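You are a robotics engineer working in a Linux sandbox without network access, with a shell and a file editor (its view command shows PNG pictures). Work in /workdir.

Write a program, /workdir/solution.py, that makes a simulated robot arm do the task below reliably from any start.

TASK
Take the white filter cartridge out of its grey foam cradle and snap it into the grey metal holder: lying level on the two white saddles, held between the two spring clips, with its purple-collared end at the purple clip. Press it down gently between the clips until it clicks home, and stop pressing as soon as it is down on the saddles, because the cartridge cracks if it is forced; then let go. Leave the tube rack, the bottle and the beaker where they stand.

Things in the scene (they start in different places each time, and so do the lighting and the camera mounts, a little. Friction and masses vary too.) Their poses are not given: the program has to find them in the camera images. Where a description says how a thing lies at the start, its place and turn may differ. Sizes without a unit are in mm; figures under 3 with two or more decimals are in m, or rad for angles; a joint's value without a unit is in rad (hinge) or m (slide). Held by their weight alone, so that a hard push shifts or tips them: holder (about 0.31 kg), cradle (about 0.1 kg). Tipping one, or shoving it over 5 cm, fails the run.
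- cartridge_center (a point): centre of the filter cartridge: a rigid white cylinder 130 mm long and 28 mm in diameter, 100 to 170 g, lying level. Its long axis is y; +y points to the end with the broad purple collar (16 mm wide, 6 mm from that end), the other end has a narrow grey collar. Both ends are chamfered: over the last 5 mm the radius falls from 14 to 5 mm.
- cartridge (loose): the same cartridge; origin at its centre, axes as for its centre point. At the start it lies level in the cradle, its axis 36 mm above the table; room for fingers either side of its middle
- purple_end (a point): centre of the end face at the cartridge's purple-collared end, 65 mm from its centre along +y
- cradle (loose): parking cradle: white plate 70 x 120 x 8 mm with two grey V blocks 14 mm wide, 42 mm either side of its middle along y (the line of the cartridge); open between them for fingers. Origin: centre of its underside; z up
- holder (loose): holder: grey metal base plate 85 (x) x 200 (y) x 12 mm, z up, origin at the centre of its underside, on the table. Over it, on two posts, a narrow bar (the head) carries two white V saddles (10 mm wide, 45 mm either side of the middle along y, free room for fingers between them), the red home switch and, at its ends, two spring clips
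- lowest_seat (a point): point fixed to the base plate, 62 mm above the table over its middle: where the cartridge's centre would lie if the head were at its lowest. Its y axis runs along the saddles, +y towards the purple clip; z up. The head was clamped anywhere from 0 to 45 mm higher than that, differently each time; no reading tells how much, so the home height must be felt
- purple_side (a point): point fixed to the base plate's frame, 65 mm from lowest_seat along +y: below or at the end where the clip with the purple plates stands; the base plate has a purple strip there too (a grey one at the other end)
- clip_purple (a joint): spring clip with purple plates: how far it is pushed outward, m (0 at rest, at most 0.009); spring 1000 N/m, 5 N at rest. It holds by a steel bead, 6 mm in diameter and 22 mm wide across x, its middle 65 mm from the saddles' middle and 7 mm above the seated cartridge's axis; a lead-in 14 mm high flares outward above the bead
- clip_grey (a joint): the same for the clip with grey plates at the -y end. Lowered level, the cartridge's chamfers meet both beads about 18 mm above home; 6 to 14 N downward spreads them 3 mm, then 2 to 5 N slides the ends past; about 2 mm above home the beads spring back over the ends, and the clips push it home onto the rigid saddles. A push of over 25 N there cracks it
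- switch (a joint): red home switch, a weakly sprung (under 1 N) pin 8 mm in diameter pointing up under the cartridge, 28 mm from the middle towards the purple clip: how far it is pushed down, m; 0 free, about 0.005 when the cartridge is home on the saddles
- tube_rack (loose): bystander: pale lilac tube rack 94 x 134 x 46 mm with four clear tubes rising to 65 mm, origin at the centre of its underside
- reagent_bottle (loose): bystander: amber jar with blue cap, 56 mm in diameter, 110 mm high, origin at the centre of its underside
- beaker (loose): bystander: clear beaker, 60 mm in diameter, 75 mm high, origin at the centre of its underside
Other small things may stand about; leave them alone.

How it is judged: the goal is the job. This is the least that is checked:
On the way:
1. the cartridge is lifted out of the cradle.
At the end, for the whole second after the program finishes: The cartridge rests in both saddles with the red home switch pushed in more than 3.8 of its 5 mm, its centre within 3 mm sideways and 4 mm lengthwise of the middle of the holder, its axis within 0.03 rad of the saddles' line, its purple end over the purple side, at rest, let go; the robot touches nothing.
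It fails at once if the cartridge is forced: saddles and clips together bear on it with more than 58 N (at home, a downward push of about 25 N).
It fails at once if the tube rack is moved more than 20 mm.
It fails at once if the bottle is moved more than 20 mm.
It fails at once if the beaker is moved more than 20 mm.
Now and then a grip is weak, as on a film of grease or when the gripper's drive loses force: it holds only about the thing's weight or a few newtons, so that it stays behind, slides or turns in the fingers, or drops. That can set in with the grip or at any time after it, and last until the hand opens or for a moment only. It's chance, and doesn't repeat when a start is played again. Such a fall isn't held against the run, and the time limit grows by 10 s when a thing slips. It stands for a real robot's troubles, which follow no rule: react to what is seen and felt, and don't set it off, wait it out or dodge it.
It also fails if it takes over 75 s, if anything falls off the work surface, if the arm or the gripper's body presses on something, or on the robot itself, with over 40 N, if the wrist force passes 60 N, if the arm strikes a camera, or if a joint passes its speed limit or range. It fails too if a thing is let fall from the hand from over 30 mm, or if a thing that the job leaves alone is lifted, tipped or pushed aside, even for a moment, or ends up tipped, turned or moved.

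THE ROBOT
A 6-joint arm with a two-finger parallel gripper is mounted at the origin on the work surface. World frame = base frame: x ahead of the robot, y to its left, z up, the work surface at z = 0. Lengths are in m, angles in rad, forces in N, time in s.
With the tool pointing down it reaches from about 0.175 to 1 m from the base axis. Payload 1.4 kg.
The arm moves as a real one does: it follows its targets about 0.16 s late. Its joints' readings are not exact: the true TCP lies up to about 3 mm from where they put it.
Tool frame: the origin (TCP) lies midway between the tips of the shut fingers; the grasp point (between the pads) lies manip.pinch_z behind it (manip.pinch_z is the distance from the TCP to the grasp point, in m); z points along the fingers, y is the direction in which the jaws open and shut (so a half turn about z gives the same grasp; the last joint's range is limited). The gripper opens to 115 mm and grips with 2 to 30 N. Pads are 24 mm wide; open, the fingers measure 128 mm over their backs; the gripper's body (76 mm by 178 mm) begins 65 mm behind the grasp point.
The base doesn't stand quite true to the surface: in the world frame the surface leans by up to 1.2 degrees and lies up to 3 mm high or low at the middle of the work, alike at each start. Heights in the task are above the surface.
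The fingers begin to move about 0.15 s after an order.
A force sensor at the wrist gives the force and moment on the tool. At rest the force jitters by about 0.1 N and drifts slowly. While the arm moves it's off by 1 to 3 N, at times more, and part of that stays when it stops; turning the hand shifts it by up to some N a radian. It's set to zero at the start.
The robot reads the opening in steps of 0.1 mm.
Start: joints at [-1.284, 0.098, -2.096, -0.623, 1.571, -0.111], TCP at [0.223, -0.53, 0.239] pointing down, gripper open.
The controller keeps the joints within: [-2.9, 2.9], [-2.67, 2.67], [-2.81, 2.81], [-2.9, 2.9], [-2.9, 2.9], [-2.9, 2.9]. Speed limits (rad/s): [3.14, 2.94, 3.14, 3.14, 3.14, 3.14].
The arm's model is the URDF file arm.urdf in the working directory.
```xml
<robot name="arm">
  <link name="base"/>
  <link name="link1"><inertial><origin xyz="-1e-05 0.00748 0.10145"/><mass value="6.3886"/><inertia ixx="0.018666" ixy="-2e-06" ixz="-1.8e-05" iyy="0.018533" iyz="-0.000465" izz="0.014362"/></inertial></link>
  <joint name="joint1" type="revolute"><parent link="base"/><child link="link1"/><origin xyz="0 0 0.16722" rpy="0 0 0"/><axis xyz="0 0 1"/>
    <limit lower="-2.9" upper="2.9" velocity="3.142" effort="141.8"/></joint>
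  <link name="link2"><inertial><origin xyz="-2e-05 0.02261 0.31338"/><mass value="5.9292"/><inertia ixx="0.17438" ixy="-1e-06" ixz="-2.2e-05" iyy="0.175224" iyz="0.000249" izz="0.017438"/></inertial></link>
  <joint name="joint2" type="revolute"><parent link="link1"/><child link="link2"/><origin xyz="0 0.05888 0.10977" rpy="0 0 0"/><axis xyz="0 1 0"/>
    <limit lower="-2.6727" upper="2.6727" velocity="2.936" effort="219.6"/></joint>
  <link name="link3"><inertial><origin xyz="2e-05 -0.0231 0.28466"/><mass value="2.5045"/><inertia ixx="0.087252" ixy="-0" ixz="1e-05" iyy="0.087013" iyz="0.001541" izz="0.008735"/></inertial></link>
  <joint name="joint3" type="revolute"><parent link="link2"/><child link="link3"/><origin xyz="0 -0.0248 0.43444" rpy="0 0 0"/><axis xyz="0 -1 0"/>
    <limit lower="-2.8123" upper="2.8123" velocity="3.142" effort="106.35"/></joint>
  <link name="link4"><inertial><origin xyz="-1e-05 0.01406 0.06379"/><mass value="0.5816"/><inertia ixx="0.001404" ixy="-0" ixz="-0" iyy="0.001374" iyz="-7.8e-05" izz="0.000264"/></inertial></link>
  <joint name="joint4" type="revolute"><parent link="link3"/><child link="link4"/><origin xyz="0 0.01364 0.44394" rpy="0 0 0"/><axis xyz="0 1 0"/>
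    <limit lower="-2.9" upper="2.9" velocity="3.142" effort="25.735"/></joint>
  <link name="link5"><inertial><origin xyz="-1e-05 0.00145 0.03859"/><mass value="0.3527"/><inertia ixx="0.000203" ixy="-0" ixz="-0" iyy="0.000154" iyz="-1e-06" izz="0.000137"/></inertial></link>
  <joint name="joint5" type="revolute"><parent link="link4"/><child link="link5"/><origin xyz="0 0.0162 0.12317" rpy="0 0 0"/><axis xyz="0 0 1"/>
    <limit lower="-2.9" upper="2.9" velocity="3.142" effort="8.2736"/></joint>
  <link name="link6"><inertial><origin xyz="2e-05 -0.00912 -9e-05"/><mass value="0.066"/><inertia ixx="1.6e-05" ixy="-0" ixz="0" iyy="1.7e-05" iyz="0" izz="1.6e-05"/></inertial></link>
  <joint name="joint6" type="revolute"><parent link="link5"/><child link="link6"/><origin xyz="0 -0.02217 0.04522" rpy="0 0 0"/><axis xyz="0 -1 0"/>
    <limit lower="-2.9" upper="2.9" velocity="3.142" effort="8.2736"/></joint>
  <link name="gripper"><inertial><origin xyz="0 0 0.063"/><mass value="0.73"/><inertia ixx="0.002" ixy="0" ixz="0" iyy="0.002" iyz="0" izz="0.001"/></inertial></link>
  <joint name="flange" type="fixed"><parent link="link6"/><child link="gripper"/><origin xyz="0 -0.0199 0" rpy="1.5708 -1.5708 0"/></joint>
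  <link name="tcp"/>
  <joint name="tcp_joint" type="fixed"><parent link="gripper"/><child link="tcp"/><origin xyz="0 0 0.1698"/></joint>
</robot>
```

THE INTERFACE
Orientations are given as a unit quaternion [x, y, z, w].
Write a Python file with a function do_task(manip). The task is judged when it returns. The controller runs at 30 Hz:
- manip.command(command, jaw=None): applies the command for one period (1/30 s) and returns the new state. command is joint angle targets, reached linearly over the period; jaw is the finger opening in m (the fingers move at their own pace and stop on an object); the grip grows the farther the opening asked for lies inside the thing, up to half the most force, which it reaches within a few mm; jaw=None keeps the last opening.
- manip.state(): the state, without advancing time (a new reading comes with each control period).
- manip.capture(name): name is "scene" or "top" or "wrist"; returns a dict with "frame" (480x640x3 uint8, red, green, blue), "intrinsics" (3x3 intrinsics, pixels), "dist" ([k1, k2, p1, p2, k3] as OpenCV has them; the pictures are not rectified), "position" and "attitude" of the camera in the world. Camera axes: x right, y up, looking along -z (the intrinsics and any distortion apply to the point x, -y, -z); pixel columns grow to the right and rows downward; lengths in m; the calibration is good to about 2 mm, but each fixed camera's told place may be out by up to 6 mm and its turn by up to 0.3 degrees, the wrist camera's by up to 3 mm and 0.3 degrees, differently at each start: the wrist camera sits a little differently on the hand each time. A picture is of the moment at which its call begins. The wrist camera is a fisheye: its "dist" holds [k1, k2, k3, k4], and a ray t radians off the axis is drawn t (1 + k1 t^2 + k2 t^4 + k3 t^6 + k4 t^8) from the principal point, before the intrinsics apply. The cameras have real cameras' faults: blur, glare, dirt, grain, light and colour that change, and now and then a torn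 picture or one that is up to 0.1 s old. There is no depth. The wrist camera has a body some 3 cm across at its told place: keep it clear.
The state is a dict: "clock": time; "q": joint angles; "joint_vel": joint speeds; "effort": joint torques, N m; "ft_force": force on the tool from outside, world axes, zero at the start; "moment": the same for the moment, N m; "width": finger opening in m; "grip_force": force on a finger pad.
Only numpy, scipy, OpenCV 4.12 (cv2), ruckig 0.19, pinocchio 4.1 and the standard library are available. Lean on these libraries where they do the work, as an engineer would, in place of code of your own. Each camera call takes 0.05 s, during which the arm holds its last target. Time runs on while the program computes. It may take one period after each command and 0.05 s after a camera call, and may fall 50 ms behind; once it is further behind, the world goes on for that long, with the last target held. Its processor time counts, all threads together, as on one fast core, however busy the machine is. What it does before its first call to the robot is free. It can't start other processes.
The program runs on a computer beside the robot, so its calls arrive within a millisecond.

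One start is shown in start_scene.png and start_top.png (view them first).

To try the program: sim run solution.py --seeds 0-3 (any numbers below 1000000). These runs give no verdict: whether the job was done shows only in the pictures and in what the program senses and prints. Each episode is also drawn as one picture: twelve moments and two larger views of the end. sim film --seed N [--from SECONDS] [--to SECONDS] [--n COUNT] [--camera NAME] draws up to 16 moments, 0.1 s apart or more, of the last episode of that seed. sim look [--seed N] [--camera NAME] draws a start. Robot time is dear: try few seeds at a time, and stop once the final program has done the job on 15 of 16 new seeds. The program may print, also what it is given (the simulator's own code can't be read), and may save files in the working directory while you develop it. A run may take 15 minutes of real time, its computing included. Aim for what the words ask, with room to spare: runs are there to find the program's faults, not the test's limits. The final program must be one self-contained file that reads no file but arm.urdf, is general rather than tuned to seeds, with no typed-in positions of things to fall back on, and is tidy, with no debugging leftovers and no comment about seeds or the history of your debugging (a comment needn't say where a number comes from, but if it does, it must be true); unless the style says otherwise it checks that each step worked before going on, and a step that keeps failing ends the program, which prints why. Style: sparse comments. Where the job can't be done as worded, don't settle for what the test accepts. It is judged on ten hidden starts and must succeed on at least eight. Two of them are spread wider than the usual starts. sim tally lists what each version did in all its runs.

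View /workdir/start_scene.png

View /workdir/start_top.png

```bash
cd /workdir; ls -la; cat arm.urdf | head -60; sim --help; sim run --help; sim look --help; sim film --help; nproc; python3 -V
```

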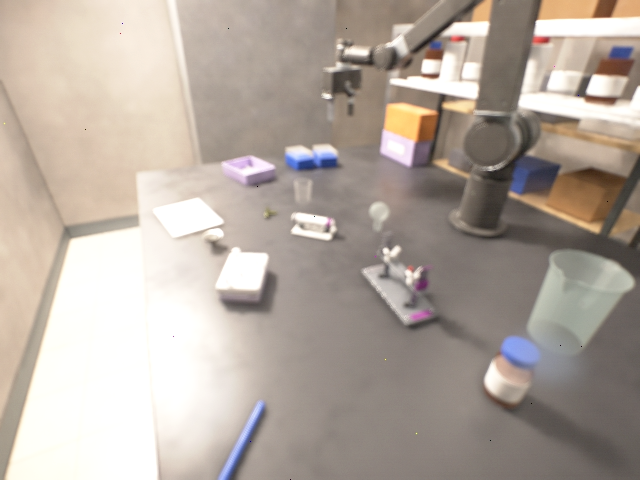

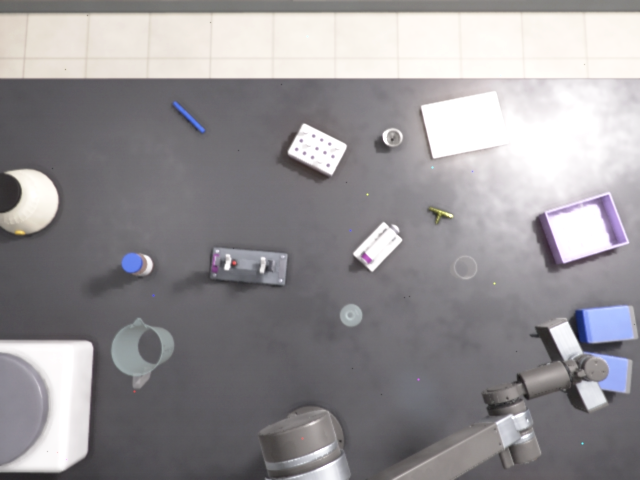

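```text
total 640
drwxr-xr-x  3 agent agent   4096 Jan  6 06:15 .
drwxr-xr-x 23 root  root    4096 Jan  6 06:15 ..
-rw-r--r--  1 agent agent   3050 Jan  1  1970 arm.urdf
drwxr-xr-x  2 agent agent   4096 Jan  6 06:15 pics
-rw-r--r--  1 agent agent 343121 Jan  1  1970 start_scene.png
-rw-r--r--  1 agent agent 292919 Jan  1  1970 start_top.png
<robot name="arm">
  <link name="base"/>
  <link name="link1"><inertial><origin xyz="-1e-05 0.00748 0.10145"/><mass value="6.3886"/><inertia ixx="0.018666" ixy="-2e-06" ixz="-1.8e-05" iyy="0.018533" iyz="-0.000465" izz="0.014362"/></inertial></link>
  <joint name="joint1" type="revolute"><parent link="base"/><child link="link1"/><origin xyz="0 0 0.16722" rpy="0 0 0"/><axis xyz="0 0 1"/>
    <limit lower="-2.9" upper="2.9" velocity="3.142" effort="141.8"/></joint>
  <link name="link2"><inertial><origin xyz="-2e-05 0.02261 0.31338"/><mass value="5.9292"/><inertia ixx="0.17438" ixy="-1e-06" ixz="-2.2e-05" iyy="0.175224" iyz="0.000249" izz="0.017438"/></inertial></link>
  <joint name="joint2" type="revolute"><parent link="link1"/><child link="link2"/><origin xyz="0 0.05888 0.10977" rpy="0 0 0"/><axis xyz="0 1 0"/>
    <limit lower="-2.6727" upper="2.6727" velocity="2.936" effort="219.6"/></joint>
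  <link name="link3"><inertial><origin xyz="2e-05 -0.0231 0.28466"/><mass value="2.5045"/><inertia ixx="0.087252" ixy="-0" ixz="1e-05" iyy="0.087013" iyz="0.001541" izz="0.008735"/></inertial></link>
  <joint name="joint3" type="revolute"><parent link="link2"/><child link="link3"/><origin xyz="0 -0.0248 0.43444" rpy="0 0 0"/><axis xyz="0 -1 0"/>
    <limit lower="-2.8123" upper="2.8123" velocity="3.142" effort="106.35"/></joint>
  <link name="link4"><inertial><origin xyz="-1e-05 0.01406 0.06379"/><mass value="0.5816"/><inertia ixx="0.001404" ixy="-0" ixz="-0" iyy="0.001374" iyz="-7.8e-05" izz="0.000264"/></inertial></link>
  <joint name="joint4" type="revolute"><parent link="link3"/><child link="link4"/><origin xyz="0 0.01364 0.44394" rpy="0 0 0"/><axis xyz="0 1 0"/>
    <limit lower="-2.9" upper="2.9" velocity="3.142" effort="25.735"/></joint>
  <link name="link5"><inertial><origin xyz="-1e-05 0.00145 0.03859"/><mass value="0.3527"/><inertia ixx="0.000203" ixy="-0" ixz="-0" iyy="0.000154" iyz="-1e-06" izz="0.000137"/></inertial></link>
  <joint name="joint5" type="revolute"><parent link="link4"/><child link="link5"/><origin xyz="0 0.0162 0.12317" rpy="0 0 0"/><axis xyz="0 0 1"/>
    <limit lower="-2.9" upper="2.9" velocity="3.142" effort="8.2736"/></joint>
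  <link name="link6"><inertial><origin xyz="2e-05 -0.00912 -9e-05"/><mass value="0.066"/><inertia ixx="1.6e-05" ixy="-0" ixz="0" iyy="1.7e-05" iyz="0" izz="1.6e-05"/></inertial></link>
  <joint name="joint6" type="revolute"><parent link="link5"/><child link="link6"/><origin xyz="0 -0.02217 0.04522" rpy="0 0 0"/><axis xyz="0 -1 0"/>
    <limit lower="-2.9" upper="2.9" velocity="3.142" effort="8.2736"/></joint>
  <link name="gripper"><inertial><origin xyz="0 0 0.063"/><mass value="0.73"/><inertia ixx="0.002" ixy="0" ixz="0" iyy="0.002" iyz="0" izz="0.001"/></inertial></link>
  <joint name="flange" type="fixed"><parent link="link6"/><child link="gripper"/><origin xyz="0 -0.0199 0" rpy="1.5708 -1.5708 0"/></joint>
  <link name="tcp"/>
  <joint name="tcp_joint" type="fixed"><parent link="gripper"/><child link="tcp"/><origin xyz="0 0 0.1698"/></joint>
</robot>usage: sim [-h] {run,look,film,tally} ...

positional arguments:
  {run,look,film,tally}

options:
  -h, --help            show this help message and exit
usage: sim run [-h] [--seeds SEEDS] [--film] program

positional arguments:
  program

options:
  -h, --help     show this help message and exit
  --seeds SEEDS
  --film
usage: sim look [-h] [--seed SEED] [--camera CAMERA]

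options:
  -h, --help       show this help message and exit
  --seed SEED
  --camera CAMERA
usage: sim film [-h] [--seed SEED] [--from START] [--to STOP] [--n N]
                [--camera CAMERA]

options:
  -h, --help       show this help message and exit
  --seed SEED
  --from START
  --to STOP
  --n N
  --camera CAMERA
4
Python 3.13.15
```

```bash
cd /workdir; for s in 1 2 3 4 5 6 7 8; do sim look --seed $s --camera top; done; sim look --seed 1 --camera wrist; ls pics
```

```text
picture: /workdir/pics/look_1.png
picture: /workdir/pics/look_2.png
picture: /workdir/pics/look_3.png
picture: /workdir/pics/look_4.png
picture: /workdir/pics/look_5.png
picture: /workdir/pics/look_6.png
picture: /workdir/pics/look_7.png
picture: /workdir/pics/look_8.png
picture: /workdir/pics/look_9.png
look_1.png
look_2.png
look_3.png
look_4.png
look_5.png
look_6.png
look_7.png
look_8.png
look_9.png
```

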